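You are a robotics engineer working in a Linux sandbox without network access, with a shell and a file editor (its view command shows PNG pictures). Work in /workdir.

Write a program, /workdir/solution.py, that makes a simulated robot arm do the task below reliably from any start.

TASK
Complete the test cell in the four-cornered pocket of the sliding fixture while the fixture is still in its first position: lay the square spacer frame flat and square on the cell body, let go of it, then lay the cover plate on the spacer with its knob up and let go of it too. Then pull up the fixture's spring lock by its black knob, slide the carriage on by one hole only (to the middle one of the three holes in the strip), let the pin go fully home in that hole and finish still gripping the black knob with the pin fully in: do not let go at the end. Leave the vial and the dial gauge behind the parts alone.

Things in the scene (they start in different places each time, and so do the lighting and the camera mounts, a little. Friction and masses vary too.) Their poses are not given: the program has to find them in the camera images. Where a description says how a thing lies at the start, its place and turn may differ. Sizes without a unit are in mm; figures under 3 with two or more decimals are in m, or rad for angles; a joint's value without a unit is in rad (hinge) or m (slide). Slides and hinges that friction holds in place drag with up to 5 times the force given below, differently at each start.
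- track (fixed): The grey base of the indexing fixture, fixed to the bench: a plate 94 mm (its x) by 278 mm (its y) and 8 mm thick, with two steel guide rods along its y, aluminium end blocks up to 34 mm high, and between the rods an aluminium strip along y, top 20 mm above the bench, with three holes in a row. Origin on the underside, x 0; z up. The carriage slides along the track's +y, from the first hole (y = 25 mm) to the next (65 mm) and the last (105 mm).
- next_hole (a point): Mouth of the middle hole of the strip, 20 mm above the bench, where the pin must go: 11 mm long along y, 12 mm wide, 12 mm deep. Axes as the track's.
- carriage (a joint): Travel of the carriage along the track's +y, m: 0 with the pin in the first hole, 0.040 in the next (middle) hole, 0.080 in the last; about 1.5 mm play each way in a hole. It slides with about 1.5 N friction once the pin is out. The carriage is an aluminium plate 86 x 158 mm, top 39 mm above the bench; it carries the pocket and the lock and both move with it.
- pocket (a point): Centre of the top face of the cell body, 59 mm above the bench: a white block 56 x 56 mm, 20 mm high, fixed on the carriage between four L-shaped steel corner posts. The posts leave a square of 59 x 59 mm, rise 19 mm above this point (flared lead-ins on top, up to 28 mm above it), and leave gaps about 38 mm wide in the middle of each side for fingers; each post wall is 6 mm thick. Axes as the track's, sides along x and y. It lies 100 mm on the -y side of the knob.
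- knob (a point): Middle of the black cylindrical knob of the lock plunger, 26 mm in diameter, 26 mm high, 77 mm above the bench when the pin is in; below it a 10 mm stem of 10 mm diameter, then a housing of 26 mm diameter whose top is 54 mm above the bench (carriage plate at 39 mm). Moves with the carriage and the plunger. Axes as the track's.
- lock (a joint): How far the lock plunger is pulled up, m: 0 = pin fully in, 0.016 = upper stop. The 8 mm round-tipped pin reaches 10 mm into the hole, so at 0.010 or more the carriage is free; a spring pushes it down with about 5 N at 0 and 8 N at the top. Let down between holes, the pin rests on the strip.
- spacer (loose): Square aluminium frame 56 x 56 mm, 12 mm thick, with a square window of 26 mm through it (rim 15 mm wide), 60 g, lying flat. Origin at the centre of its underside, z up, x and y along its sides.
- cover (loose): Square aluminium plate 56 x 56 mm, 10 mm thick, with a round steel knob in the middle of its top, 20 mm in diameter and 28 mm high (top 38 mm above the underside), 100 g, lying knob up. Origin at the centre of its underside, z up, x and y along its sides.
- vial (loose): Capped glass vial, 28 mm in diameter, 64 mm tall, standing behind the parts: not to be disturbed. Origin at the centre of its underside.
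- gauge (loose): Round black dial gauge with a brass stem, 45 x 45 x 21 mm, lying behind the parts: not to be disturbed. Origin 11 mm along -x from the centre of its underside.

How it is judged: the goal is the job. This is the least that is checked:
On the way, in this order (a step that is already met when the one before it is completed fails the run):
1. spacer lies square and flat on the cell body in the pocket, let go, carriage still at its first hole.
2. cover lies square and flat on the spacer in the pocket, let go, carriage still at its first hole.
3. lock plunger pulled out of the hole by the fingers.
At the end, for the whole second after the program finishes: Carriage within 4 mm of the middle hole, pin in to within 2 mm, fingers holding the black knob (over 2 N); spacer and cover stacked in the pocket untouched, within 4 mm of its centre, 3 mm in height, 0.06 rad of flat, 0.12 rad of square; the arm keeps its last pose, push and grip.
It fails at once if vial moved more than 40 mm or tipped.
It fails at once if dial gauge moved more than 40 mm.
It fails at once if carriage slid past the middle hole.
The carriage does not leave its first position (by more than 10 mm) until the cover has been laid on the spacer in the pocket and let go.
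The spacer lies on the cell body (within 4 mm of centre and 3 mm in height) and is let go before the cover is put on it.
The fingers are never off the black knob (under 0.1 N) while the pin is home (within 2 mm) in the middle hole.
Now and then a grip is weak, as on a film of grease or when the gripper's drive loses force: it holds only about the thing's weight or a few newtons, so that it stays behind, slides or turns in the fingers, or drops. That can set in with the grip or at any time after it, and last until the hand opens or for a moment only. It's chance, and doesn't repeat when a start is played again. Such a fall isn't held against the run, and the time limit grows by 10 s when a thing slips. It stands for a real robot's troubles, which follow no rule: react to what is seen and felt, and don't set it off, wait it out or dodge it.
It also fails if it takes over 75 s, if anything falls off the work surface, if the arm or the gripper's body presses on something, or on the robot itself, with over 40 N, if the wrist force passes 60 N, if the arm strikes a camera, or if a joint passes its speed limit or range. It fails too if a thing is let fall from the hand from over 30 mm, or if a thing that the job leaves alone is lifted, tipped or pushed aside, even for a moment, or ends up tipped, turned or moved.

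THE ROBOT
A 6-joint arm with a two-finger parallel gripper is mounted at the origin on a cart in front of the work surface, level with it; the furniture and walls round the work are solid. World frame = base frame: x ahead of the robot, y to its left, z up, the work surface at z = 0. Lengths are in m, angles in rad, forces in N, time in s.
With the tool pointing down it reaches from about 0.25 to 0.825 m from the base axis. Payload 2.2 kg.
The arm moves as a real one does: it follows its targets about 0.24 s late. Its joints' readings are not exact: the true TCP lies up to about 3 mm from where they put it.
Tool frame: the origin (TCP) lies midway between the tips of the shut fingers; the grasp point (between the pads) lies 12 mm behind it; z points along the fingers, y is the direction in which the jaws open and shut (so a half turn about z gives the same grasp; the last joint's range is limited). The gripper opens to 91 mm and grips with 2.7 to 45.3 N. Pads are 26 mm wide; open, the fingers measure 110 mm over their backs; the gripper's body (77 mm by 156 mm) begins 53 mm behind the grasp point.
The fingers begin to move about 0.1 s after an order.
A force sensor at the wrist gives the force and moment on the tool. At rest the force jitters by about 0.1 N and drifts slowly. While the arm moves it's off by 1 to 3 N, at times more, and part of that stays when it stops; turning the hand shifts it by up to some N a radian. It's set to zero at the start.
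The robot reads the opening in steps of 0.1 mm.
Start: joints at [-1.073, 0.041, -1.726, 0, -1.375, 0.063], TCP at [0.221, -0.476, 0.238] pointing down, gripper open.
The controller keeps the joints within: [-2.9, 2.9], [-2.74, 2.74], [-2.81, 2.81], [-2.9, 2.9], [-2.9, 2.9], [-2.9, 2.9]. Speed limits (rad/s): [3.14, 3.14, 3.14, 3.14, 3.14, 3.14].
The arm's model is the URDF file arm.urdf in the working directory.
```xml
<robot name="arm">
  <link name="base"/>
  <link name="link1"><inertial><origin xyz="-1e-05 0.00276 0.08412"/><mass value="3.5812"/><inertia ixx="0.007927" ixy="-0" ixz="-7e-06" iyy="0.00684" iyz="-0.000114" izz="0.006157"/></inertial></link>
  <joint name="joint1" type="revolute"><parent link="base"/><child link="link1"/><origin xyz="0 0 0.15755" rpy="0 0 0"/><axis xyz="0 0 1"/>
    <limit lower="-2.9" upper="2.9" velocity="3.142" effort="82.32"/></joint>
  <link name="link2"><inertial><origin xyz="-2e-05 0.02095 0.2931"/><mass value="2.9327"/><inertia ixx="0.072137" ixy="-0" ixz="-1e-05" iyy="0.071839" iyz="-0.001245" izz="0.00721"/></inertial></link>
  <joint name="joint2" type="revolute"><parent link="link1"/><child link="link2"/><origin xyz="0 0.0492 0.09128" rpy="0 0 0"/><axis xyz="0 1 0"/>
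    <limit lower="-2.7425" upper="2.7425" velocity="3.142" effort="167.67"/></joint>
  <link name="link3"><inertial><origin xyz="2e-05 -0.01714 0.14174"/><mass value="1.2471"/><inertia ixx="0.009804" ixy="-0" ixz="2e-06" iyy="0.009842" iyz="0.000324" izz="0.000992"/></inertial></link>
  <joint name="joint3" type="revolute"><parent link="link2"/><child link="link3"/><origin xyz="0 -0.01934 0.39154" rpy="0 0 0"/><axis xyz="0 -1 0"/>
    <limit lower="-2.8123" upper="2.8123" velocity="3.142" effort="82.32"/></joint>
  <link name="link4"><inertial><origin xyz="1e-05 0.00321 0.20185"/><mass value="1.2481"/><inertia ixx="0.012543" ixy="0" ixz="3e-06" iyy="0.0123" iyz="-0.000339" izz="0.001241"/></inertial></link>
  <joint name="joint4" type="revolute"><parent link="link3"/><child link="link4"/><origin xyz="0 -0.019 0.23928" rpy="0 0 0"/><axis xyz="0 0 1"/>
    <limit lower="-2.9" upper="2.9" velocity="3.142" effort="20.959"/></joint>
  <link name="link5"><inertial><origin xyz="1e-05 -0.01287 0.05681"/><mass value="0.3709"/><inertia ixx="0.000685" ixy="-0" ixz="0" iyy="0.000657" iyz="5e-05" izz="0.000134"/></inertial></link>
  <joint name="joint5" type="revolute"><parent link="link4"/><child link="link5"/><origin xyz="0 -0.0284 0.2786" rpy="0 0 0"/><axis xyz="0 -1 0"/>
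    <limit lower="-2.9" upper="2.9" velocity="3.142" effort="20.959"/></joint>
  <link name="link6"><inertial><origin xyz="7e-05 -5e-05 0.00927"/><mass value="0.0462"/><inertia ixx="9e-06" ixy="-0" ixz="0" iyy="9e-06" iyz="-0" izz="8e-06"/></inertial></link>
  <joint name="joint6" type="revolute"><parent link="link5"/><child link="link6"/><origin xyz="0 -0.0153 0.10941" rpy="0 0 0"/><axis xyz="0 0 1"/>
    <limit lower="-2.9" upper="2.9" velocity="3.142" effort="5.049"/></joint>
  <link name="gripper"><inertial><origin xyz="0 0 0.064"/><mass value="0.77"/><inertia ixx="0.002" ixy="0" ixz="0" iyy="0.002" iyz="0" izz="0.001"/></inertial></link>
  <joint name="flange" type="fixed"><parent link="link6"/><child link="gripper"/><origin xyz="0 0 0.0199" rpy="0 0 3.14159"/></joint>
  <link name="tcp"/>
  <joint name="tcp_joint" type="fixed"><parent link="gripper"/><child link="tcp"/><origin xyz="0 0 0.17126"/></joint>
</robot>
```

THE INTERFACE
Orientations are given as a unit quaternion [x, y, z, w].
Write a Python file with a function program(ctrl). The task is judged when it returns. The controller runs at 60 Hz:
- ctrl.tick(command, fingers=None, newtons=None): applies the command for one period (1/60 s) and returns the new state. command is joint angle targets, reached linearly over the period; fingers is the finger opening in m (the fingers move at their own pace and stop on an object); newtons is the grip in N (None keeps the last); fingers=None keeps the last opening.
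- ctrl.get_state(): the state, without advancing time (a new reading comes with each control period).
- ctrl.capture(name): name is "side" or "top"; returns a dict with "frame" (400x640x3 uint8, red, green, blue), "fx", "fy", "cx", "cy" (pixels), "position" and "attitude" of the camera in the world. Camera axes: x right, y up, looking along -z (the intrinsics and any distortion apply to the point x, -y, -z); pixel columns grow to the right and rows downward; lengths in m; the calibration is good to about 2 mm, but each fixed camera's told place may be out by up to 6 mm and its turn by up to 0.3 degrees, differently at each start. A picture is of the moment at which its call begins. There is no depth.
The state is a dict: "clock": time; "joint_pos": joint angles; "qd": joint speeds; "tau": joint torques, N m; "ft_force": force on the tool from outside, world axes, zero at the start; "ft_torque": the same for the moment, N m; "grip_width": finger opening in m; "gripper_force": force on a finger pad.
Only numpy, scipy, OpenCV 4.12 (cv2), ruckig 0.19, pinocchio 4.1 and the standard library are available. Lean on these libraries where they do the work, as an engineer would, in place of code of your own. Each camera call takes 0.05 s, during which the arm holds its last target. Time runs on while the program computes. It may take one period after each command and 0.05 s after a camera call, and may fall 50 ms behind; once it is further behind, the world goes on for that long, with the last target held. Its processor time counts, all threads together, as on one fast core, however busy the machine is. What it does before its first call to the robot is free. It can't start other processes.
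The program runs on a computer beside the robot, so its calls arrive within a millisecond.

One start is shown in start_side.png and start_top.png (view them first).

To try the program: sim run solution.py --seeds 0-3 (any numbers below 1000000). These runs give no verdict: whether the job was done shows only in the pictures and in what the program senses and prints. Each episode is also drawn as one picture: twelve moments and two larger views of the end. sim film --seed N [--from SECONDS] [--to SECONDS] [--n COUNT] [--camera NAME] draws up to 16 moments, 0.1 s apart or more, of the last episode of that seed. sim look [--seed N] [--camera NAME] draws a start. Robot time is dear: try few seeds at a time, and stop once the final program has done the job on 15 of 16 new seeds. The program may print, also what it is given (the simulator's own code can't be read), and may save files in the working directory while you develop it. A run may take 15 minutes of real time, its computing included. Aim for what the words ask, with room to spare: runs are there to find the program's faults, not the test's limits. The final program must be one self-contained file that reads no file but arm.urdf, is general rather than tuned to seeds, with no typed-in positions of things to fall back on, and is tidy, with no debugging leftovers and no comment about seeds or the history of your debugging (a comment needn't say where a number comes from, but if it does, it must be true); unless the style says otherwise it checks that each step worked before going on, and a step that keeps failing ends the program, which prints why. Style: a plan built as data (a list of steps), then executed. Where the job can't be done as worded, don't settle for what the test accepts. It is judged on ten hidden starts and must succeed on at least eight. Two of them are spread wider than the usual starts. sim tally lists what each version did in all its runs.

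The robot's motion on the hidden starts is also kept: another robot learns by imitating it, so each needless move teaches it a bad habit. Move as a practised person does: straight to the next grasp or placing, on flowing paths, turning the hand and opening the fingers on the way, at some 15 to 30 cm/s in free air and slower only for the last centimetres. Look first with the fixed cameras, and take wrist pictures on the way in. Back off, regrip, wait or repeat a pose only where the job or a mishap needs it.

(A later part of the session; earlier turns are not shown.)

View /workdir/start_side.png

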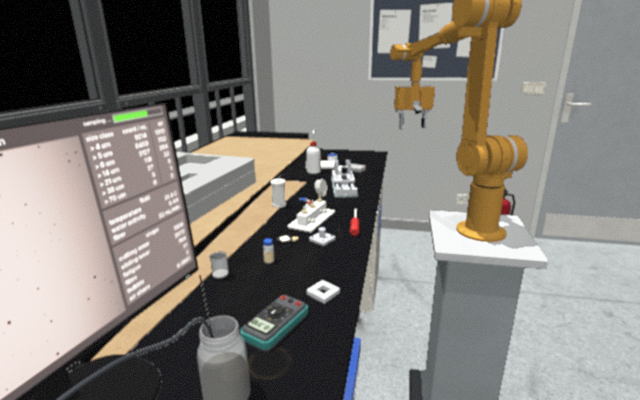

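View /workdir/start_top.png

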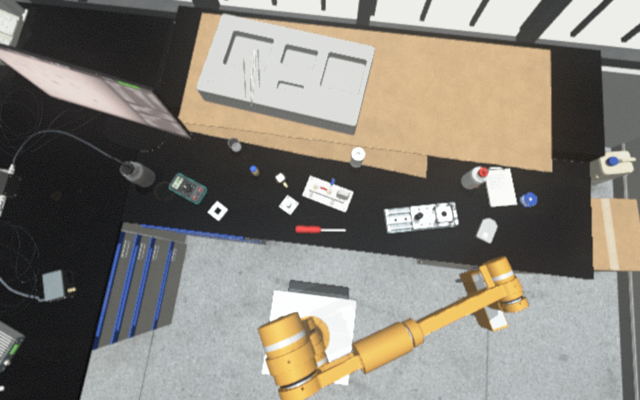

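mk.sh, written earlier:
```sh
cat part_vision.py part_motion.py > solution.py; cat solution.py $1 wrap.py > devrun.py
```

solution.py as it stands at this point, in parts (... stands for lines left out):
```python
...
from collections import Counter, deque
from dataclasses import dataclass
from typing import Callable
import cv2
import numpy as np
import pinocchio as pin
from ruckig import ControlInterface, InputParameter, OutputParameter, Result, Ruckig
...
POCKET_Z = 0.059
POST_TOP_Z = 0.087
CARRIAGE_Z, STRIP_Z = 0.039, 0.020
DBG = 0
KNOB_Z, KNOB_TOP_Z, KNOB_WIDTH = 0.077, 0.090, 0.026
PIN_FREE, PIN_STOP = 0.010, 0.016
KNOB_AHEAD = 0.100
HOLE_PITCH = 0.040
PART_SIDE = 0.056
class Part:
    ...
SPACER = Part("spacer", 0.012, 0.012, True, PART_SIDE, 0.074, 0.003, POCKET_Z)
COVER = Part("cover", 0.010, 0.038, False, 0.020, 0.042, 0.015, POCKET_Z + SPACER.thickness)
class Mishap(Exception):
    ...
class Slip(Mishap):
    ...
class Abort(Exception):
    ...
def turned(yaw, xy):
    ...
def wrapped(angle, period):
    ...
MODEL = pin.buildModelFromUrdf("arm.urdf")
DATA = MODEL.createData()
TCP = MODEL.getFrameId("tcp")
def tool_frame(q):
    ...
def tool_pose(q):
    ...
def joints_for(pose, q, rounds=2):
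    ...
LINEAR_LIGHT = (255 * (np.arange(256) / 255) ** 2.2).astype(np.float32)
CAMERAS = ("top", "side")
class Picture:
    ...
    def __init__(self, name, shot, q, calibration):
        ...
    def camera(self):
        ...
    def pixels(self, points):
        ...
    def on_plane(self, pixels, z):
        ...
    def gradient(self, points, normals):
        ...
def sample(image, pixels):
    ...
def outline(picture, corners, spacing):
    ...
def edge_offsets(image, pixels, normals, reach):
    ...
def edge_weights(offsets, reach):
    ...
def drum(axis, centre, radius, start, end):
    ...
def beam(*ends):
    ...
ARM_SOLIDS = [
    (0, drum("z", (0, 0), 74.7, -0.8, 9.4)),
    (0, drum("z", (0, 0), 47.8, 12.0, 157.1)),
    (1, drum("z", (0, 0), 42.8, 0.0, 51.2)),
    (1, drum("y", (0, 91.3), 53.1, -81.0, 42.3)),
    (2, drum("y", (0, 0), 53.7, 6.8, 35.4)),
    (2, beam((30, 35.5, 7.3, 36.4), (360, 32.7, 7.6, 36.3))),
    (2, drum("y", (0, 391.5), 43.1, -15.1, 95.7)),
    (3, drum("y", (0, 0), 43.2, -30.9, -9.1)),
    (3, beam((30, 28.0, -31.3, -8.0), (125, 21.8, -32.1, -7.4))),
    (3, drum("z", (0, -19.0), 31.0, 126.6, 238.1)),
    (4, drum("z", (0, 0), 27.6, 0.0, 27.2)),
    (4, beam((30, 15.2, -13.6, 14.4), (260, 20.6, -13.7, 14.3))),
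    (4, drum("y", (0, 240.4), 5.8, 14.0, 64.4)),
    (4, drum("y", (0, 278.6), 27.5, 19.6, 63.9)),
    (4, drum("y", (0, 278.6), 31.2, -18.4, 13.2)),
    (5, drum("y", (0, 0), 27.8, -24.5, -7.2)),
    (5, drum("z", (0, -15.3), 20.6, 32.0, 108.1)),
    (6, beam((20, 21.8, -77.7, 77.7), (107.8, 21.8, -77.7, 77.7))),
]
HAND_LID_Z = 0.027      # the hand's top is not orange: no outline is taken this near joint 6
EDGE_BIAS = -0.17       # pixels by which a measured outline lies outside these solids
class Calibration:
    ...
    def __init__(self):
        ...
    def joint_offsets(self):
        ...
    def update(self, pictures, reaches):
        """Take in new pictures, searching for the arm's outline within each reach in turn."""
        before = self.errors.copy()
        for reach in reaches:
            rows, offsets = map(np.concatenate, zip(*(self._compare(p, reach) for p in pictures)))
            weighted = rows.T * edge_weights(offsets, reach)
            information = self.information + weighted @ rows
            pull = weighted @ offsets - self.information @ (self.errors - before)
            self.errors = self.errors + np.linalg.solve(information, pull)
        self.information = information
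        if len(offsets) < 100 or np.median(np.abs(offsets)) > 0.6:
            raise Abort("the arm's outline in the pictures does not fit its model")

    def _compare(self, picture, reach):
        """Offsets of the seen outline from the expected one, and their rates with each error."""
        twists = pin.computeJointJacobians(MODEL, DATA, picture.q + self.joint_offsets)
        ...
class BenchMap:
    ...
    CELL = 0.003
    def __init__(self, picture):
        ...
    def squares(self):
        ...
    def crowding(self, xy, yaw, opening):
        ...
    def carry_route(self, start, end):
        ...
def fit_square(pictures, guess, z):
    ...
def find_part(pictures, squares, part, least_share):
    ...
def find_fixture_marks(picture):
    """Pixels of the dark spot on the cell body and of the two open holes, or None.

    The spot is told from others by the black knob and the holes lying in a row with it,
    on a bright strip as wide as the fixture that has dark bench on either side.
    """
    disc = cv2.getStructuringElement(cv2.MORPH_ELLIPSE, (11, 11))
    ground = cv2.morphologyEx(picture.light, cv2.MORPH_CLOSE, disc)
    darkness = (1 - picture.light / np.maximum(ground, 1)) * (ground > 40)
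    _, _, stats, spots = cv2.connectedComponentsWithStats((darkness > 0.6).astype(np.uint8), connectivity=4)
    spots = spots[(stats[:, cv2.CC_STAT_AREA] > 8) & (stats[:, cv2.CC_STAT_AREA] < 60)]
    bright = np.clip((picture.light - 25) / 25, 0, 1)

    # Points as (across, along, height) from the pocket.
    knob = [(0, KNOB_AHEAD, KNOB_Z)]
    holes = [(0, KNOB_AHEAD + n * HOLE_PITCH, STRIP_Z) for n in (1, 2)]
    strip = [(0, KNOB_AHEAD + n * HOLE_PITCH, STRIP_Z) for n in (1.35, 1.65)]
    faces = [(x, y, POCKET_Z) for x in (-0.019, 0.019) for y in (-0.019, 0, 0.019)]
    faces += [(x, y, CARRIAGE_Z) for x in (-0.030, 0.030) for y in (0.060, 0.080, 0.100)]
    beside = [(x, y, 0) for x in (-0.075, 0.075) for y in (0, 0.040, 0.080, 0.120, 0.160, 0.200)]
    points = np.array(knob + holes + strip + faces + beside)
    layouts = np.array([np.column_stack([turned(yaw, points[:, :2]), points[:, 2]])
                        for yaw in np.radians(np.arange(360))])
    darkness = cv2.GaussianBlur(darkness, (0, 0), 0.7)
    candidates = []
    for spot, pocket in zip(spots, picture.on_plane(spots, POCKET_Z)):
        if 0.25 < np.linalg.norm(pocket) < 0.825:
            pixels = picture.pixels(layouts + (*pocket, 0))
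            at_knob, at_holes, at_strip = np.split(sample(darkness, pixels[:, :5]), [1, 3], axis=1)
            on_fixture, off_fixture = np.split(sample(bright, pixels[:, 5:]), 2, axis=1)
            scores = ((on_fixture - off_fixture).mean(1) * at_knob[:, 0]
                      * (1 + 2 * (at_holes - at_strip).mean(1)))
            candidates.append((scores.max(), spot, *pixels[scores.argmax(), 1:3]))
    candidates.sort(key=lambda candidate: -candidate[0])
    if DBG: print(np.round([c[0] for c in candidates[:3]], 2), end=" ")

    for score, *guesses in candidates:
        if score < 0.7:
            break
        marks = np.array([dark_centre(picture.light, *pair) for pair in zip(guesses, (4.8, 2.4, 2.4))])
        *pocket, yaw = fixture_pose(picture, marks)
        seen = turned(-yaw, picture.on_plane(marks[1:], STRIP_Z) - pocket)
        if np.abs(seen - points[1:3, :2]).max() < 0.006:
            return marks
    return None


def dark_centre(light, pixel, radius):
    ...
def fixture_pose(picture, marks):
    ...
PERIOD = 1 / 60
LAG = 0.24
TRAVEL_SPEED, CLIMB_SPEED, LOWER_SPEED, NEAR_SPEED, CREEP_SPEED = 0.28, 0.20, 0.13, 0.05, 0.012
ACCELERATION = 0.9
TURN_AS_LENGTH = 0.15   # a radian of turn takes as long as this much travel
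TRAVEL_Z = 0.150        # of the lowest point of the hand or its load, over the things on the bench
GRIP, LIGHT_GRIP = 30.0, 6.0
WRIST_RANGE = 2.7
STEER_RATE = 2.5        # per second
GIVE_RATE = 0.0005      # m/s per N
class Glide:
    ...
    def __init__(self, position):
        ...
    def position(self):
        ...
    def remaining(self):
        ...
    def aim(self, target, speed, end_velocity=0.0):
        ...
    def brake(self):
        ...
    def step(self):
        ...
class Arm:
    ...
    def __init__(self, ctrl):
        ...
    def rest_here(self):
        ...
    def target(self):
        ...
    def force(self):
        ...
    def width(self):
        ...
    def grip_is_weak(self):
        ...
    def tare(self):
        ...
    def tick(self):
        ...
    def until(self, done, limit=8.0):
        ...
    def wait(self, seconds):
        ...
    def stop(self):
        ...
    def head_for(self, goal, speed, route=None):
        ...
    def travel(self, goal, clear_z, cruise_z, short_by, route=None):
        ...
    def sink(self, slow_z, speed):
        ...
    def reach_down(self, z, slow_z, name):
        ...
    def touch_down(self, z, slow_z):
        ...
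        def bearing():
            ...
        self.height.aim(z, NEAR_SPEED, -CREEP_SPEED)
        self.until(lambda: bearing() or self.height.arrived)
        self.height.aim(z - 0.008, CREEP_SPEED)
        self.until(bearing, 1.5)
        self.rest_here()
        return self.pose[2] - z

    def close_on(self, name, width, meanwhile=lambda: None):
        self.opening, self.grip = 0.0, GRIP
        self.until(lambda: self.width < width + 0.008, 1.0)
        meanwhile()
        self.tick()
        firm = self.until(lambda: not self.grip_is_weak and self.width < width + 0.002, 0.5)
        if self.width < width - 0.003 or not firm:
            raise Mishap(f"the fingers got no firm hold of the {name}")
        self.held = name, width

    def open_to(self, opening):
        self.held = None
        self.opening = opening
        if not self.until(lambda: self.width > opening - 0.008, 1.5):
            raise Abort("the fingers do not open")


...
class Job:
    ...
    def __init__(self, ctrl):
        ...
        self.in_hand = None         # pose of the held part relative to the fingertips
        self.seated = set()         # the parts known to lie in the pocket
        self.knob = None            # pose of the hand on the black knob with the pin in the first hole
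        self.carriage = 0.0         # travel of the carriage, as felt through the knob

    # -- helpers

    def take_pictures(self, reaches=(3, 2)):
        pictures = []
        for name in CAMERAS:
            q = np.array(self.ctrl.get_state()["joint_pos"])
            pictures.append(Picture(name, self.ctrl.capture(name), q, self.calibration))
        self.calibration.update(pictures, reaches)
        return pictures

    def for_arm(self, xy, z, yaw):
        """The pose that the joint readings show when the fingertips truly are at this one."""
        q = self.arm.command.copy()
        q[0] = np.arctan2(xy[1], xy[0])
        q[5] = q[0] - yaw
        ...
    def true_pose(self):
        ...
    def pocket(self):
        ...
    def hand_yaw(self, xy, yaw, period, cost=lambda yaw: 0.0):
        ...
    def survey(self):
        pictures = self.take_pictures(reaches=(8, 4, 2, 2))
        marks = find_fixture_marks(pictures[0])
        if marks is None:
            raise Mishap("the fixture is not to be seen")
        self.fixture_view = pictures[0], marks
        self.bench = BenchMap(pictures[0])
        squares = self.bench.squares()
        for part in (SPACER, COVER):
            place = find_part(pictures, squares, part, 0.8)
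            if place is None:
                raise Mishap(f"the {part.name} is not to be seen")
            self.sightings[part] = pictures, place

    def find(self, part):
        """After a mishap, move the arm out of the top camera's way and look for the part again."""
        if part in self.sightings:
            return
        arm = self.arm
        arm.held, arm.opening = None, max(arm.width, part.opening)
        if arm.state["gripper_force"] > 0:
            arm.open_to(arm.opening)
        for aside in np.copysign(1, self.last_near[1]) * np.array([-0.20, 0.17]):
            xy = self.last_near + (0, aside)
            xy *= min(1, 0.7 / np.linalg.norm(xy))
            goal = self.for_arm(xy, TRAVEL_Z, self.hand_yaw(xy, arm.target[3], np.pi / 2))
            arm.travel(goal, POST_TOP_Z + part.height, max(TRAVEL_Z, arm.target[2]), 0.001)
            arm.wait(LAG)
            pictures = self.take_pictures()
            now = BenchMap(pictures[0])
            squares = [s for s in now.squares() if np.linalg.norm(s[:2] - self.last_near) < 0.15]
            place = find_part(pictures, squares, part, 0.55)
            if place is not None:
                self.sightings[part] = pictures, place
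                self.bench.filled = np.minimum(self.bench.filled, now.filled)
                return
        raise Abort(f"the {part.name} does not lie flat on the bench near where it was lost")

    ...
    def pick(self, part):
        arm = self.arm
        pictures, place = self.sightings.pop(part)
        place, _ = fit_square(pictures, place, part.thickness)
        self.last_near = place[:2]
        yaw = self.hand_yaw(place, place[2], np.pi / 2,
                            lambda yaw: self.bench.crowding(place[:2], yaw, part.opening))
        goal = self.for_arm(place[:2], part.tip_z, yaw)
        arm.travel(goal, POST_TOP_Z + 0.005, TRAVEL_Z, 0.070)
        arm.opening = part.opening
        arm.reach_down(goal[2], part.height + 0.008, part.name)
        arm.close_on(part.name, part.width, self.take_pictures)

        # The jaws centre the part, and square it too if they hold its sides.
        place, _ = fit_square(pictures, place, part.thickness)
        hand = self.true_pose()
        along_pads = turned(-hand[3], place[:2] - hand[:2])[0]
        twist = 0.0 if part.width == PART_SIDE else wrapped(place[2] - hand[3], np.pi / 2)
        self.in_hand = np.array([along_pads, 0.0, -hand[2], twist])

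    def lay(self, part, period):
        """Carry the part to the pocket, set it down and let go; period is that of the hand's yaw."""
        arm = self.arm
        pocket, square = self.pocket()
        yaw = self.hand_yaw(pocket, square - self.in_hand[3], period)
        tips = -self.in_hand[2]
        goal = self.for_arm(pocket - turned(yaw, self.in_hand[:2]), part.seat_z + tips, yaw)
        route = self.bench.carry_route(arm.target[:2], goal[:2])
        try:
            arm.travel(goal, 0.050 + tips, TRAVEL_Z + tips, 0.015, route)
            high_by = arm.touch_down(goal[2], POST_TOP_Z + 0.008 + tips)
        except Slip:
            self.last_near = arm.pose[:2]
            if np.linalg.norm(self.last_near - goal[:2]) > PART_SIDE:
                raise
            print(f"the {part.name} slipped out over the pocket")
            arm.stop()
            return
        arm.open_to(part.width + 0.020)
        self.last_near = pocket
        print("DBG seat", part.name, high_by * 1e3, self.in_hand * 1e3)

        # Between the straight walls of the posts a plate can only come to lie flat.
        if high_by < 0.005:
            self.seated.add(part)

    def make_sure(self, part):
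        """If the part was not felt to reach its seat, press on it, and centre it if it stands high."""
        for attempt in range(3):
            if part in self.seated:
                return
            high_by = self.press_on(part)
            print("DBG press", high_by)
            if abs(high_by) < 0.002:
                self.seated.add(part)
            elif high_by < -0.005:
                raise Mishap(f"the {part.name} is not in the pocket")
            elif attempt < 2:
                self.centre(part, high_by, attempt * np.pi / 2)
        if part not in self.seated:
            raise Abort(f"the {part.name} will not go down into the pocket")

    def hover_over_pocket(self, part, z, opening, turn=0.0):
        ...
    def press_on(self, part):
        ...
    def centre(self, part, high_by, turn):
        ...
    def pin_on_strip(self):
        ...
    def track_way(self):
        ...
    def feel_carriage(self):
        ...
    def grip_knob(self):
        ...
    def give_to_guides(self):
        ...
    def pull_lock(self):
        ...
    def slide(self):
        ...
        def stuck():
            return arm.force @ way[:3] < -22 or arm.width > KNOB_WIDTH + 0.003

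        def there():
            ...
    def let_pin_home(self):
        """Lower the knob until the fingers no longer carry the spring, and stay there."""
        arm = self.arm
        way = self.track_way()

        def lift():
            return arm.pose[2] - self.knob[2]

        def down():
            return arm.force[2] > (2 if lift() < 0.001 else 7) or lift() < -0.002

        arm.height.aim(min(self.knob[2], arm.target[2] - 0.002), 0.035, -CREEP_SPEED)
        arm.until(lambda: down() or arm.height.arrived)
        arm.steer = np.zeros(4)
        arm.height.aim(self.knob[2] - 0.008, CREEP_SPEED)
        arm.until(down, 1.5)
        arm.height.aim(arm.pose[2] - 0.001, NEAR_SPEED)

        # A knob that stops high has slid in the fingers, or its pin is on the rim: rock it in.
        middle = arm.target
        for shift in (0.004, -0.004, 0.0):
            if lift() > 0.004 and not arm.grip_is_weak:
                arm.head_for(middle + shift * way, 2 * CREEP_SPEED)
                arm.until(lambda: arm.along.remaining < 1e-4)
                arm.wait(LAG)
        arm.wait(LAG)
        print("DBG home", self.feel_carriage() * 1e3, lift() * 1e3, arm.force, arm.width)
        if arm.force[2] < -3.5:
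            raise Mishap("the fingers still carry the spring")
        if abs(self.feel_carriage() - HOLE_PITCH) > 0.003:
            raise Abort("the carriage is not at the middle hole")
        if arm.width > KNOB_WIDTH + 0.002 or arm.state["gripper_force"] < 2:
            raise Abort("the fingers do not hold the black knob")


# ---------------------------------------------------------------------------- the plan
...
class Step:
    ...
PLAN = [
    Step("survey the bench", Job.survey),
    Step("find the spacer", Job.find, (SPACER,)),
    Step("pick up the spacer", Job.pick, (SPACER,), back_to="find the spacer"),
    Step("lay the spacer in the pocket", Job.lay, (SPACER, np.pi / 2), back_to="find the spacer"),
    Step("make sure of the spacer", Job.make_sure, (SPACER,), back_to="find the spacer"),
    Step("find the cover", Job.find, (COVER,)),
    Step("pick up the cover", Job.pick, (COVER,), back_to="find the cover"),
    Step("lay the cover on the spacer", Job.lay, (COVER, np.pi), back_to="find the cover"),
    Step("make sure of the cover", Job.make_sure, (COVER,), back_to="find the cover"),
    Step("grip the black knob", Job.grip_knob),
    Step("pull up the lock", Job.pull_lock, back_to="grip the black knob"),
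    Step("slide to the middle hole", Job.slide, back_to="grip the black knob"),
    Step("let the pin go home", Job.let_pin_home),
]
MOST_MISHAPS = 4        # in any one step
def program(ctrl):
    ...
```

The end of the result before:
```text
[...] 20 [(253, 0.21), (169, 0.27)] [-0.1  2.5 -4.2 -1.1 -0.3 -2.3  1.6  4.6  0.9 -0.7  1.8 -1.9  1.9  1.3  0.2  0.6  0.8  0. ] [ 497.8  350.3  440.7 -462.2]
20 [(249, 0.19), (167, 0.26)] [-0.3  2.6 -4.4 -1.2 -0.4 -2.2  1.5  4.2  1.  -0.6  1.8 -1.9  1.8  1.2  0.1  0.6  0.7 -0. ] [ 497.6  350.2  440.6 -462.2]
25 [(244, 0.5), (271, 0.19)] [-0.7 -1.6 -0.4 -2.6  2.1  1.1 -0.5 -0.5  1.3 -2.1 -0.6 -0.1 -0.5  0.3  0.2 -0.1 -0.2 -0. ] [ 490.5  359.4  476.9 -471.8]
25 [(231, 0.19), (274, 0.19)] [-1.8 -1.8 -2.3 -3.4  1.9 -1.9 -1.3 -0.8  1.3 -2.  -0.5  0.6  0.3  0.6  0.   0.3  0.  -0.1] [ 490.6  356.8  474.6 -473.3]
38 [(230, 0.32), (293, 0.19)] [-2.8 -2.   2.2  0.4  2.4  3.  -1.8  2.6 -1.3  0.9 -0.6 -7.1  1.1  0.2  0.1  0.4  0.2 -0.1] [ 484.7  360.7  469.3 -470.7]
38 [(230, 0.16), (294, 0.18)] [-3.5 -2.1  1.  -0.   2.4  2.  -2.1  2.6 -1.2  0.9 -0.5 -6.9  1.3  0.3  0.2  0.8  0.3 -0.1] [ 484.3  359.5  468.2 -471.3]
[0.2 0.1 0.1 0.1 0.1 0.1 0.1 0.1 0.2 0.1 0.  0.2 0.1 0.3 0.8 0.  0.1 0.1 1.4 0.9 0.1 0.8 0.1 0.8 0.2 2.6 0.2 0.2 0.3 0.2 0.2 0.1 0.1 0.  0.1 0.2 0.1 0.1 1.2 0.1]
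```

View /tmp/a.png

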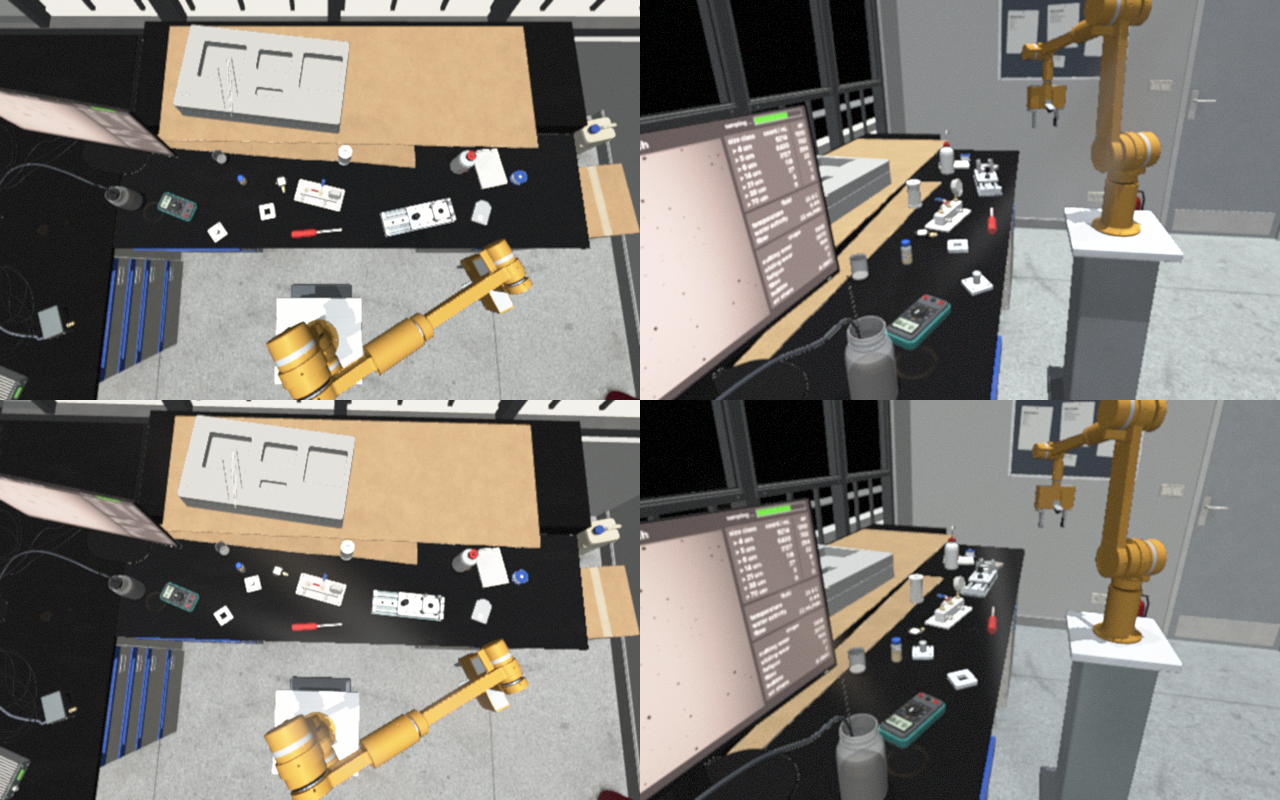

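```bash
cd /workdir; python3 - <<'E'
import re
s=open('part_vision.py').read()
def rep(a,b):
    global s
    assert s.count(a)==1,a
    s=s.replace(a,b)
rep("DBG = 0\n","")
s=re.sub(r"    if DBG:.*\n","",s)
rep("if score < 0.7","if score < 1.0")
rep('''        """Take in new pictures, searching for the arm's outline within each reach in turn."""''','''        """Take in new pictures, seeking the arm's outline within each reach (in pixels) in turn.

        Returns False, and changes nothing, if the outline in them does not fit the arm.
        """''')
rep('''        self.information = information
        if len(offsets) < 100 or np.median(np.abs(offsets)) > 0.6:
            raise Abort("the arm's outline in the pictures does not fit its model")
''','''        if len(offsets) < 100 or np.median(np.abs(offsets)) > 0.6:
            self.errors = before
            return False
        self.information = information
        return True
''')
open('part_vision.py','w').write(s)
s=open('part_motion.py').read()
rep('''    def take_pictures(self, reaches=(3, 2)):
        pictures = []
        for name in CAMERAS:
            q = np.array(self.ctrl.get_state()["joint_pos"])
            pictures.append(Picture(name, self.ctrl.capture(name), q, self.calibration))
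        self.calibration.update(pictures, reaches)
        return pictures
''','''    def take_pictures(self):
        pictures = []
        for name in CAMERAS:
            q = np.array(self.ctrl.get_state()["joint_pos"])
            pictures.append(Picture(name, self.ctrl.capture(name), q, self.calibration))
        return pictures

    def recalibrate(self):
        pictures = self.take_pictures()
        self.calibration.update(pictures, (4, 3, 2, 2))
        return pictures
''')
rep('''        pictures = self.take_pictures(reaches=(8, 4, 2, 2))
''','''        pictures = self.take_pictures()
        if not self.calibration.update(pictures, (8, 8, 6, 4, 4, 3, 2, 2)):
            raise Mishap("the arm's outline in the pictures does not fit its model")
''')
rep('''            pictures = self.take_pictures()
            now =''','''            pictures = self.recalibrate()
            now =''')
rep("part.width, self.take_pictures)","part.width, self.recalibrate)")
a=s.index("    def close_on");b=s.index("    def open_to")
s=s[:a]+'''    def close_on(self, name, width, meanwhile):
        """Grip something, calling meanwhile as the pads meet it. A weak grip is taken once more."""
        opening = self.opening
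        for _ in range(2):
            self.opening, self.grip = 0.0, GRIP
            self.until(lambda: self.width < width + 0.008, 1.0)
            meanwhile()
            self.tick()
            firm = self.until(lambda: not self.grip_is_weak and self.width < width + 0.002, 0.5)
            if abs(self.width - width) > 0.003:
                break
            if firm:
                self.held = name, width
                return
            self.open_to(opening)
        raise Mishap(f"the fingers got no firm hold of the {name}")

'''+s[b:]
rep('''        print("DBG seat", part.name, high_by * 1e3, self.in_hand * 1e3)
''','''        print(f"The {part.name} was set down with the hand {high_by * 1000:+.1f} mm from its expected height.")
''')
rep('''            print("DBG press", high_by)
''','''            print(f"Pressed on, the {part.name} lies {high_by * 1000:+.1f} mm from its seat.")
''')
rep('''print(f"the {part.name} slipped out over the pocket")''','''print(f"The {part.name} slipped out over the pocket.")''')
s=re.sub(r' *print\("DBG.*\n',"",s)
rep('''            raise Abort("the fingers do not hold the black knob")
''','''            raise Abort("the fingers do not hold the black knob")
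        print(f"The carriage has moved {self.carriage * 1000:.1f} mm; the hand is {lift() * 1000:+.1f} mm "
              f"from the knob's first height and grips with {arm.state['gripper_force']:.0f} N.")
''')
rep("arm.force @ way[:3] < -22 or","arm.force @ way[:3] < -18 or")
open('part_motion.py','w').write(s)
E
cat > faults.txt <<'E'
{246657:[('knob',0.6,'dt>0.05')],
 261815:[('spacer','drop','y<0.02'),('knob',99,'dt>1.6')],
 250121:[('cover','drop','y<-0.15'),('knob',0.4,'dt>0.3')]}
E
sh mk.sh inject.py; sim run devrun.py --seeds 10-11 | grep -v drawn;  sim run devrun.py --seeds 16 | grep -v drawn; python3 -m pyflakes solution.py; awk 'length>115' solution.py; sed -n '/^# -* moving/,$p' solution.py
```

```text
seed 10: ran (35.93 s)
  peaks (forces smoothed over 0.04 s; joint_speed as a share of its limit): {'wrist_N': 15.84, 'joint_speed': 0.71}
  printed:
    faults [('spacer', 'drop', 'y<0.02'), ('knob', 99, 'dt>1.6')]
    INJECT spacer drop 7.05 [  460.87    19.63   156.7  -1728.08]
    7.5 s, lay the spacer in the pocket: the spacer slipped out of the fingers
    The spacer was set down with the hand +0.3 mm from its expected height.
    The cover was set down with the hand -0.1 mm from its expected height.
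    INJECT knob 99 29.67 [ 548.44 -246.33   73.03 -210.48]
    30.1 s, slide to the middle hole: the carriage does not follow the hand
    The carriage has moved 40.9 mm; the hand is +0.3 mm from the knob's first height and grips with 30 N.
    Done: the cell is stacked and the pin is home in the middle hole.
    log 261815
seed 11: ran (36.26 s, 0.06 s of it while the program computed)
  peaks (forces smoothed over 0.04 s; joint_speed as a share of its limit): {'wrist_N': 16.33, 'joint_speed': 0.31}
  printed:
    faults [('cover', 'drop', 'y<-0.15'), ('knob', 0.4, 'dt>0.3')]
    The spacer was set down with the hand +0.0 mm from its expected height.
    INJECT cover drop 17.91 [ 413.56 -153.94  168.12 -434.72]
    18.3 s, lay the cover on the spacer: the cover slipped out of the fingers
    The cover was set down with the hand +0.0 mm from its expected height.
    INJECT knob 0.4 29.19 [ 454.07 -349.46   59.72 -280.23]
    29.6 s, pull up the lock: the black knob slipped down in the fingers
    The carriage has moved 40.1 mm; the hand is -0.0 mm from the knob's first height and grips with 30 N.
    Done: the cell is stacked and the pin is home in the middle hole.
    log 250121
2 run
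seed 16: ran (36.33 s, 0.08 s of it while the program computed)
  peaks (forces smoothed over 0.04 s; joint_speed as a share of its limit): {'wrist_N': 26.55, 'joint_speed': 0.28}
  printed:
    faults [('knob', 0.6, 'dt>0.05')]
    The spacer was set down with the hand +0.1 mm from its expected height.
    The cover was set down with the hand +0.1 mm from its expected height.
    INJECT knob 0.6 22.95 [ 550.36 -300.41   59.43  -90.95]
    27.8 s, let the pin go home: the fingers still carry the spring
    30.2 s, let the pin go home: the fingers still carry the spring
    32.6 s, let the pin go home: the fingers still carry the spring
    35.0 s, let the pin go home: the fingers still carry the spring
    Stopped: 'let the pin go home' failed 4 times.
    log 246657
1 run
# ---------------------------------------------------------------------------- moving

PERIOD = 1 / 60
LAG = 0.24
TRAVEL_SPEED, CLIMB_SPEED, LOWER_SPEED, NEAR_SPEED, CREEP_SPEED = 0.28, 0.20, 0.13, 0.05, 0.012
ACCELERATION = 0.9
TURN_AS_LENGTH = 0.15   # a radian of turn takes as long as this much travel
TRAVEL_Z = 0.150        # of the lowest point of the hand or its load, over the things on the bench
GRIP, LIGHT_GRIP = 30.0, 6.0
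WRIST_RANGE = 2.7
STEER_RATE = 2.5        # per second
GIVE_RATE = 0.0005      # m/s per N


class Glide:
    """Jerk-limited motion of one coordinate towards a target that may change on the way."""

    def __init__(self, position):
        self.generator = Ruckig(1, PERIOD)
        self.input, self.output = InputParameter(1), OutputParameter(1)
        self.input.max_acceleration, self.input.max_jerk = [ACCELERATION], [8 * ACCELERATION]
        self.input.current_position = [position]
        self.aim(position, NEAR_SPEED)

    @property
    def position(self):
        return self.input.current_position[0]

    @property
    def remaining(self):
        return abs(self.input.target_position[0] - self.position)

    def aim(self, target, speed, end_velocity=0.0):
        self.input.control_interface = ControlInterface.Position
        self.input.target_position, self.input.target_velocity = [target], [end_velocity]
        self.input.max_velocity = [speed]
        self.arrived = False

    def brake(self):
        self.aim(self.position, TRAVEL_SPEED)
        self.input.control_interface = ControlInterface.Velocity

    def step(self):
        self.arrived = self.generator.update(self.input, self.output) == Result.Finished
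        self.output.pass_to_input(self.input)


class Arm:
    """Runs the hand along a level route and up and down at once, so that the two blend.

    Its poses are those of the joint readings; Job.for_arm converts from the world.
    """

    def __init__(self, ctrl):
        self.ctrl = ctrl
        self.state = ctrl.get_state()
        self.command = np.array(self.state["joint_pos"])
        self.pose = tool_pose(self.command)
        self.opening, self.grip = self.state["grip_width"], GRIP
        self.held = None                # name and width of what must stay between the fingers
        self.forces = deque([np.zeros(3)], maxlen=12)
        self.zero = np.zeros(3)
        self.rest_here()

    def rest_here(self):
        """Make the place where the hand really is its target, which takes any push away."""
        self.route, self.run = self.pose[None, [0, 1, 3]], np.zeros(1)
        self.along, self.height = Glide(0.0), Glide(self.pose[2])
        self.past_targets = deque([self.pose], maxlen=round(1.2 * LAG / PERIOD))
        self.steer = np.zeros(4)        # the direction in which to make up for yielding to a load
        self.gives = []                 # (direction, least, most): give way to force outside this range
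        self.trim = np.zeros(4)         # what those two have added to the target

    @property
    def target(self):
        x, y, yaw = (np.interp(self.along.position, self.run, values) for values in self.route.T)
        return np.array([x, y, self.height.position, yaw])

    @property
    def force(self):
        return np.mean(list(self.forces)[-3:], 0) - self.zero

    @property
    def width(self):
        return self.state["grip_width"]

    @property
    def grip_is_weak(self):
        return self.state["gripper_force"] < 0.6 * GRIP

    def tare(self):
        self.zero = np.mean(self.forces, 0)

    def tick(self):
        self.along.step()
        self.height.step()
        target = self.target
        self.trim += STEER_RATE * PERIOD * self.steer * (self.steer @ (self.past_targets[0] - self.pose))
        for direction, least, most in self.gives:
            force = direction @ self.force
            self.trim[:3] += GIVE_RATE * PERIOD * direction * (force - np.clip(force, least, most))
        self.trim = np.clip(self.trim, -0.010, 0.010)
        self.past_targets.append(target)
        self.command = joints_for(target + self.trim, self.command)
        self.state = self.ctrl.tick(self.command, self.opening, self.grip)
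        self.pose = tool_pose(self.state["joint_pos"])
        self.forces.append(self.state["ft_force"])
        if self.held and self.width < self.held[1] - 0.006:
            name, self.held = self.held[0], None
            raise Slip(f"the {name} slipped out of the fingers")

    def until(self, done, limit=8.0):
        """Run until done() or for limit seconds; tells which."""
        end = self.state["clock"] + limit
        while not done():
            if self.state["clock"] >= end:
                return False
            self.tick()
        return True

    def wait(self, seconds):
        self.until(lambda: False, seconds)

    def stop(self):
        self.along.brake()
        self.height.brake()
        self.until(lambda: self.along.arrived and self.height.arrived)

    def head_for(self, goal, speed, route=None):
        """Set off level to goal, straight or along route, turning the hand on the way."""
        start = self.target
        xy = np.array([start[:2], goal[:2]]) if route is None else route
        run = np.append(0, np.cumsum(np.linalg.norm(np.diff(xy, axis=0), axis=1) + 1e-9))
        share = run / run[-1]
        self.route = np.column_stack([xy, start[3] + share * (goal[3] - start[3])])
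        self.run = share * max(run[-1], TURN_AS_LENGTH * abs(goal[3] - start[3]))
        self.along = Glide(0.0)
        self.along.aim(self.run[-1], speed)

    def travel(self, goal, clear_z, cruise_z, short_by, route=None):
        """Rise to cruise_z, leaving sideways once above clear_z. Returns short of goal, still moving."""
        self.height.aim(cruise_z, CLIMB_SPEED)
        self.until(lambda: self.height.position >= clear_z)
        self.head_for(goal, TRAVEL_SPEED, route)
        self.until(lambda: self.along.remaining < short_by)

    def sink(self, slow_z, speed):
        """Come down to slow_z. Returns on passing it at NEAR_SPEED, with the force set to zero."""
        if self.height.position > slow_z + 0.005:
            self.height.aim(slow_z, speed, -NEAR_SPEED)
            self.until(lambda: self.height.arrived)
        self.tare()

    def reach_down(self, z, slow_z, name):
        """Bring the open fingers down to z on either side of something."""
        self.sink(slow_z, CLIMB_SPEED)
        self.height.aim(z, NEAR_SPEED)
        self.until(lambda: self.pose[2] < z + 0.002 or self.force[2] > 10, 3.0)
        if self.pose[2] > z + 0.004:
            self.rest_here()
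            raise Mishap(f"the fingers came down on something beside the {name}")

    def touch_down(self, z, slow_z):
        """Come down until the hand bears on something, expected at z. Returns how much higher it is."""

        def bearing():
            stalled = self.height.position < self.pose[2] - 0.004 and np.abs(self.state["qd"]).max() < 0.02
            at_z = self.pose[2] < z + 0.0015
            return self.force[2] > (3 if at_z else 7 if stalled else 15)

        self.sink(slow_z, LOWER_SPEED)
        self.height.aim(z, NEAR_SPEED, -CREEP_SPEED)
        self.until(lambda: bearing() or self.height.arrived)
        self.height.aim(z - 0.008, CREEP_SPEED)
        self.until(bearing, 1.5)
        self.rest_here()
        return self.pose[2] - z

    def close_on(self, name, width, meanwhile):
        """Grip something, calling meanwhile as the pads meet it. A weak grip is taken once more."""
        opening = self.opening
        for _ in range(2):
            self.opening, self.grip = 0.0, GRIP
            self.until(lambda: self.width < width + 0.008, 1.0)
            meanwhile()
            self.tick()
            firm = self.until(lambda: not self.grip_is_weak and self.width < width + 0.002, 0.5)
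            if abs(self.width - width) > 0.003:
                break
            if firm:
                self.held = name, width
                return
            self.open_to(opening)
        raise Mishap(f"the fingers got no firm hold of the {name}")

    def open_to(self, opening):
        self.held = None
        self.opening = opening
        if not self.until(lambda: self.width > opening - 0.008, 1.5):
            raise Abort("the fingers do not open")


# ---------------------------------------------------------------------------- the job

class Job:
    """What is known of the scene, and the actions that the plan is made of."""

    def __init__(self, ctrl):
        self.ctrl = ctrl
        self.arm = Arm(ctrl)
        self.calibration = Calibration()
        self.fixture_view = None    # a picture of the fixture, and its marks in it
        self.bench = None           # the map of the bench, made while the arm was clear of it
        self.sightings = {}         # part -> pictures and its place in them, until it is touched
        self.last_near = None       # where the hand last had a part
        self.in_hand = None         # pose of the held part relative to the fingertips
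        self.seated = set()         # the parts known to lie in the pocket
        self.knob = None            # pose of the hand on the black knob with the pin in the first hole
        self.carriage = 0.0         # travel of the carriage, as felt through the knob

    # -- helpers

    def take_pictures(self):
        pictures = []
        for name in CAMERAS:
            q = np.array(self.ctrl.get_state()["joint_pos"])
            pictures.append(Picture(name, self.ctrl.capture(name), q, self.calibration))
        return pictures

    def recalibrate(self):
        pictures = self.take_pictures()
        self.calibration.update(pictures, (4, 3, 2, 2))
        return pictures

    def for_arm(self, xy, z, yaw):
        """The pose that the joint readings show when the fingertips truly are at this one."""
        q = self.arm.command.copy()
        q[0] = np.arctan2(xy[1], xy[0])
        q[5] = q[0] - yaw
        q = joints_for(np.array([*xy, z, yaw]), q, rounds=8)
        return tool_pose(q - self.calibration.joint_offsets)

    def true_pose(self):
        return tool_pose(self.arm.state["joint_pos"] + self.calibration.joint_offsets)

    def pocket(self):
        pose = fixture_pose(*self.fixture_view)
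        return pose[:2], pose[2]

    def hand_yaw(self, xy, yaw, period, cost=lambda yaw: 0.0):
        """Of the yaws that equal yaw up to period, the one with the least turn plus cost."""
        now = self.arm.target[3]
        yaws = now + wrapped(yaw - now, period) + period * np.arange(-2, 3)
        yaws = yaws[np.abs(yaws - np.arctan2(xy[1], xy[0])) < WRIST_RANGE]
        return min(yaws, key=lambda option: abs(option - now) + cost(option))

    # -- looking

    def survey(self):
        pictures = self.take_pictures()
        if not self.calibration.update(pictures, (8, 8, 6, 4, 4, 3, 2, 2)):
            raise Mishap("the arm's outline in the pictures does not fit its model")
        marks = find_fixture_marks(pictures[0])
        if marks is None:
            raise Mishap("the fixture is not to be seen")
        self.fixture_view = pictures[0], marks
        self.bench = BenchMap(pictures[0])
        squares = self.bench.squares()
        for part in (SPACER, COVER):
            place = find_part(pictures, squares, part, 0.8)
            if place is None:
                raise Mishap(f"the {part.name} is not to be seen")
            self.sightings[part] = pictures, place

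    def find(self, part):
        """After a mishap, move the arm out of the top camera's way and look for the part again."""
        if part in self.sightings:
            return
        arm = self.arm
        arm.held, arm.opening = None, max(arm.width, part.opening)
        if arm.state["gripper_force"] > 0:
            arm.open_to(arm.opening)
        for aside in np.copysign(1, self.last_near[1]) * np.array([-0.20, 0.17]):
            xy = self.last_near + (0, aside)
            xy *= min(1, 0.7 / np.linalg.norm(xy))
            goal = self.for_arm(xy, TRAVEL_Z, self.hand_yaw(xy, arm.target[3], np.pi / 2))
            arm.travel(goal, POST_TOP_Z + part.height, max(TRAVEL_Z, arm.target[2]), 0.001)
            arm.wait(LAG)
            pictures = self.recalibrate()
            now = BenchMap(pictures[0])
            squares = [s for s in now.squares() if np.linalg.norm(s[:2] - self.last_near) < 0.15]
            place = find_part(pictures, squares, part, 0.55)
            if place is not None:
                self.sightings[part] = pictures, place
                self.bench.filled = np.minimum(self.bench.filled, now.filled)
                return
        raise Abort(f"the {part.name} does not lie flat on the bench near where it was lost")

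    # -- the two parts

    def pick(self, part):
        arm = self.arm
        pictures, place = self.sightings.pop(part)
        place, _ = fit_square(pictures, place, part.thickness)
        self.last_near = place[:2]
        yaw = self.hand_yaw(place, place[2], np.pi / 2,
                            lambda yaw: self.bench.crowding(place[:2], yaw, part.opening))
        goal = self.for_arm(place[:2], part.tip_z, yaw)
        arm.travel(goal, POST_TOP_Z + 0.005, TRAVEL_Z, 0.070)
        arm.opening = part.opening
        arm.reach_down(goal[2], part.height + 0.008, part.name)
        arm.close_on(part.name, part.width, self.recalibrate)

        # The jaws centre the part, and square it too if they hold its sides.
        place, _ = fit_square(pictures, place, part.thickness)
        hand = self.true_pose()
        along_pads = turned(-hand[3], place[:2] - hand[:2])[0]
        twist = 0.0 if part.width == PART_SIDE else wrapped(place[2] - hand[3], np.pi / 2)
        self.in_hand = np.array([along_pads, 0.0, -hand[2], twist])

    def lay(self, part, period):
        """Carry the part to the pocket, set it down and let go; period is that of the hand's yaw."""
        arm = self.arm
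        pocket, square = self.pocket()
        yaw = self.hand_yaw(pocket, square - self.in_hand[3], period)
        tips = -self.in_hand[2]
        goal = self.for_arm(pocket - turned(yaw, self.in_hand[:2]), part.seat_z + tips, yaw)
        route = self.bench.carry_route(arm.target[:2], goal[:2])
        try:
            arm.travel(goal, 0.050 + tips, TRAVEL_Z + tips, 0.015, route)
            high_by = arm.touch_down(goal[2], POST_TOP_Z + 0.008 + tips)
        except Slip:
            self.last_near = arm.pose[:2]
            if np.linalg.norm(self.last_near - goal[:2]) > PART_SIDE:
                raise
            print(f"The {part.name} slipped out over the pocket.")
            arm.stop()
            return
        arm.open_to(part.width + 0.020)
        self.last_near = pocket
        print(f"The {part.name} was set down with the hand {high_by * 1000:+.1f} mm from its expected height.")

        # Between the straight walls of the posts a plate can only come to lie flat.
        if high_by < 0.005:
            self.seated.add(part)

    def make_sure(self, part):
        """If the part was not felt to reach its seat, press on it, and centre it if it stands high."""
        for attempt in range(3):
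            if part in self.seated:
                return
            high_by = self.press_on(part)
            print(f"Pressed on, the {part.name} lies {high_by * 1000:+.1f} mm from its seat.")
            if abs(high_by) < 0.002:
                self.seated.add(part)
            elif high_by < -0.005:
                raise Mishap(f"the {part.name} is not in the pocket")
            elif attempt < 2:
                self.centre(part, high_by, attempt * np.pi / 2)
        if part not in self.seated:
            raise Abort(f"the {part.name} will not go down into the pocket")

    def hover_over_pocket(self, part, z, opening, turn=0.0):
        """Bring the fingers over the pocket, above the part, and return their pose at height z."""
        arm = self.arm
        pocket, square = self.pocket()
        yaw = self.hand_yaw(pocket, square, np.pi / 2)
        goal = self.for_arm(pocket, z, self.hand_yaw(pocket, yaw + turn, np.pi))
        clear_z = POST_TOP_Z + part.height + 0.005
        arm.travel(goal, clear_z - 0.003, max(clear_z, arm.target[2]), 0.001)
        arm.opening = opening
        arm.until(lambda: abs(arm.width - opening) < 0.003, 1.5)
        return goal

    def press_on(self, part):
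        """Press on the part's face with both fingertips; returns how much too high it lies."""
        goal = self.hover_over_pocket(part, part.seat_z + part.thickness, 0.036)
        return self.arm.touch_down(goal[2], POST_TOP_Z + part.height)

    def centre(self, part, high_by, turn):
        """Close the jaws on the sides of a part that is caught on the posts, and open them again."""
        arm = self.arm
        z = np.clip(part.seat_z + high_by - 0.008, part.seat_z + 0.003, POST_TOP_Z - 0.004)
        goal = self.hover_over_pocket(part, z, 0.090, turn)
        arm.sink(POST_TOP_Z + part.thickness, LOWER_SPEED)
        arm.height.aim(goal[2], NEAR_SPEED)
        arm.until(lambda: arm.pose[2] < goal[2] + 0.002 or arm.force[2] > 10, 3.0)
        arm.rest_here()
        arm.opening, arm.grip = PART_SIDE - 0.002, LIGHT_GRIP
        arm.until(lambda: arm.width < PART_SIDE + 0.001, 1.0)
        arm.open_to(PART_SIDE + 0.020)

    # -- the lock

    @property
    def pin_on_strip(self):
        """Whether the pin, if let go, would rest between the holes."""
        return self.carriage > 0.004

    def track_way(self):
        return np.array([*turned(self.pocket()[1], (0, 1)), 0, 0])

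    def feel_carriage(self):
        """Update the carriage's travel: the hand's, less what the knob has pushed the jaws apart."""
        arm = self.arm
        self.carriage = self.track_way() @ (arm.pose - self.knob) - max(arm.width - KNOB_WIDTH, 0) / 2
        return self.carriage

    def grip_knob(self):
        """Take the knob low, with the jaws along the track, so that it cannot leave them if it slips."""
        arm = self.arm
        opening = KNOB_WIDTH + 0.020
        if self.knob is None:
            pocket, square = self.pocket()
            xy = pocket + turned(square, (0, KNOB_AHEAD))
            goal = self.knob = self.for_arm(xy, KNOB_Z - 0.017, self.hand_yaw(xy, square, np.pi))
            over_cover = COVER.seat_z + COVER.height
            arm.travel(goal, over_cover, over_cover + 0.015, 0.030)
            arm.opening = opening
        else:
            goal = self.knob + self.carriage * self.track_way() + (0, 0, PIN_FREE * self.pin_on_strip, 0)
            arm.open_to(max(opening, arm.width + 0.010))
            arm.rest_here()
            arm.head_for(goal, NEAR_SPEED)
            arm.height.aim(goal[2], NEAR_SPEED)
            arm.until(lambda: np.linalg.norm(arm.pose[:3] - goal[:3]) < 0.001, 1.5)
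        arm.reach_down(goal[2], KNOB_TOP_Z, "black knob")
        arm.close_on("black knob", KNOB_WIDTH, arm.tare)
        self.give_to_guides()

    def give_to_guides(self):
        """Give way across the track, and up and down beyond what the lock's spring accounts for."""
        up = np.array([0.0, 0.0, 1.0])
        self.arm.gives = [(np.cross(up, self.track_way()[:3]), -3, 3), (up, -11, 9)]

    def pull_lock(self):
        arm = self.arm
        top = self.knob[2] + PIN_STOP + (-0.002 if self.pin_on_strip else 0.001)
        arm.height.aim(top, NEAR_SPEED, CREEP_SPEED)
        arm.until(lambda: arm.height.arrived)
        arm.height.aim(top + 0.012, CREEP_SPEED)        # the arm yields to the spring: go on by feel
        out = arm.until(lambda: arm.pose[2] > self.knob[2] + PIN_FREE + 0.0015, 1.5)
        arm.height.aim(top, CREEP_SPEED)
        if not out:
            raise Mishap("the lock does not come up")
        if arm.force[2] > -4 or arm.grip_is_weak:
            raise Slip("the black knob slipped down in the fingers")

    def slide(self):
        arm = self.arm
        way = self.track_way()
        arm.head_for(self.knob + HOLE_PITCH * way, NEAR_SPEED)
        arm.steer = way

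        def stuck():
            return arm.force @ way[:3] < -18 or arm.width > KNOB_WIDTH + 0.003

        def there():
            return self.feel_carriage() > HOLE_PITCH - 0.0008

        arm.until(lambda: there() or stuck(), 3.0)
        if there():
            return
        arm.rest_here()
        arm.wait(LAG + 0.1)
        if self.feel_carriage() < HOLE_PITCH - 0.0016:
            raise Mishap("the carriage does not follow the hand")

        # The pin is over the hole and may be home already, so the fingers must stay on the knob.
        self.give_to_guides()
        arm.head_for(self.knob + (HOLE_PITCH + 0.0005) * way, NEAR_SPEED)
        arm.until(lambda: arm.along.arrived)

    def let_pin_home(self):
        """Lower the knob until the fingers no longer carry the spring, and stay there."""
        arm = self.arm
        way = self.track_way()

        def lift():
            return arm.pose[2] - self.knob[2]

        def down():
            return arm.force[2] > (2 if lift() < 0.001 else 7) or lift() < -0.002

        arm.height.aim(min(self.knob[2], arm.target[2] - 0.002), 0.035, -CREEP_SPEED)
        arm.until(lambda: down() or arm.height.arrived)
        arm.steer = np.zeros(4)
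        arm.height.aim(self.knob[2] - 0.008, CREEP_SPEED)
        arm.until(down, 1.5)
        arm.height.aim(arm.pose[2] - 0.001, NEAR_SPEED)

        # A knob that stops high has slid in the fingers, or its pin is on the rim: rock it in.
        middle = arm.target
        for shift in (0.004, -0.004, 0.0):
            if lift() > 0.004 and not arm.grip_is_weak:
                arm.head_for(middle + shift * way, 2 * CREEP_SPEED)
                arm.until(lambda: arm.along.remaining < 1e-4)
                arm.wait(LAG)
        arm.wait(LAG)
        if arm.force[2] < -3.5:
            raise Mishap("the fingers still carry the spring")
        if abs(self.feel_carriage() - HOLE_PITCH) > 0.003:
            raise Abort("the carriage is not at the middle hole")
        if arm.width > KNOB_WIDTH + 0.002 or arm.state["gripper_force"] < 2:
            raise Abort("the fingers do not hold the black knob")
        print(f"The carriage has moved {self.carriage * 1000:.1f} mm; the hand is {lift() * 1000:+.1f} mm "
              f"from the knob's first height and grips with {arm.state['gripper_force']:.0f} N.")


# ---------------------------------------------------------------------------- the plan

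@dataclass(frozen=True)
class Step:
    name: str
    action: Callable
    arguments: tuple = ()
    back_to: str = ""       # the step to go on from after a mishap, if not this one


PLAN = [
    Step("survey the bench", Job.survey),
    Step("find the spacer", Job.find, (SPACER,)),
    Step("pick up the spacer", Job.pick, (SPACER,), back_to="find the spacer"),
    Step("lay the spacer in the pocket", Job.lay, (SPACER, np.pi / 2), back_to="find the spacer"),
    Step("make sure of the spacer", Job.make_sure, (SPACER,), back_to="find the spacer"),
    Step("find the cover", Job.find, (COVER,)),
    Step("pick up the cover", Job.pick, (COVER,), back_to="find the cover"),
    Step("lay the cover on the spacer", Job.lay, (COVER, np.pi), back_to="find the cover"),
    Step("make sure of the cover", Job.make_sure, (COVER,), back_to="find the cover"),
    Step("grip the black knob", Job.grip_knob),
    Step("pull up the lock", Job.pull_lock, back_to="grip the black knob"),
    Step("slide to the middle hole", Job.slide, back_to="grip the black knob"),
    Step("let the pin go home", Job.let_pin_home),
]
MOST_MISHAPS = 4        # in any one step


def program(ctrl):
    job = Job(ctrl)
    names = [step.name for step in PLAN]
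    mishaps = Counter()
    index = 0
    while index < len(PLAN):
        step = PLAN[index]
        try:
            step.action(job, *step.arguments)
            index += 1
        except Mishap as mishap:
            mishaps[step.name] += 1
            print(f"{job.arm.state['clock']:.1f} s, {step.name}: {mishap}")
            if mishaps[step.name] == MOST_MISHAPS:
                print(f"Stopped: '{step.name}' failed {MOST_MISHAPS} times.")
                return
            job.arm.stop()
            index = names.index(step.back_to or step.name)
        except Abort as reason:
            print(f"Stopped at '{step.name}': {reason}.")
            return
    print("Done: the cell is stacked and the pin is home in the middle hole.")
```

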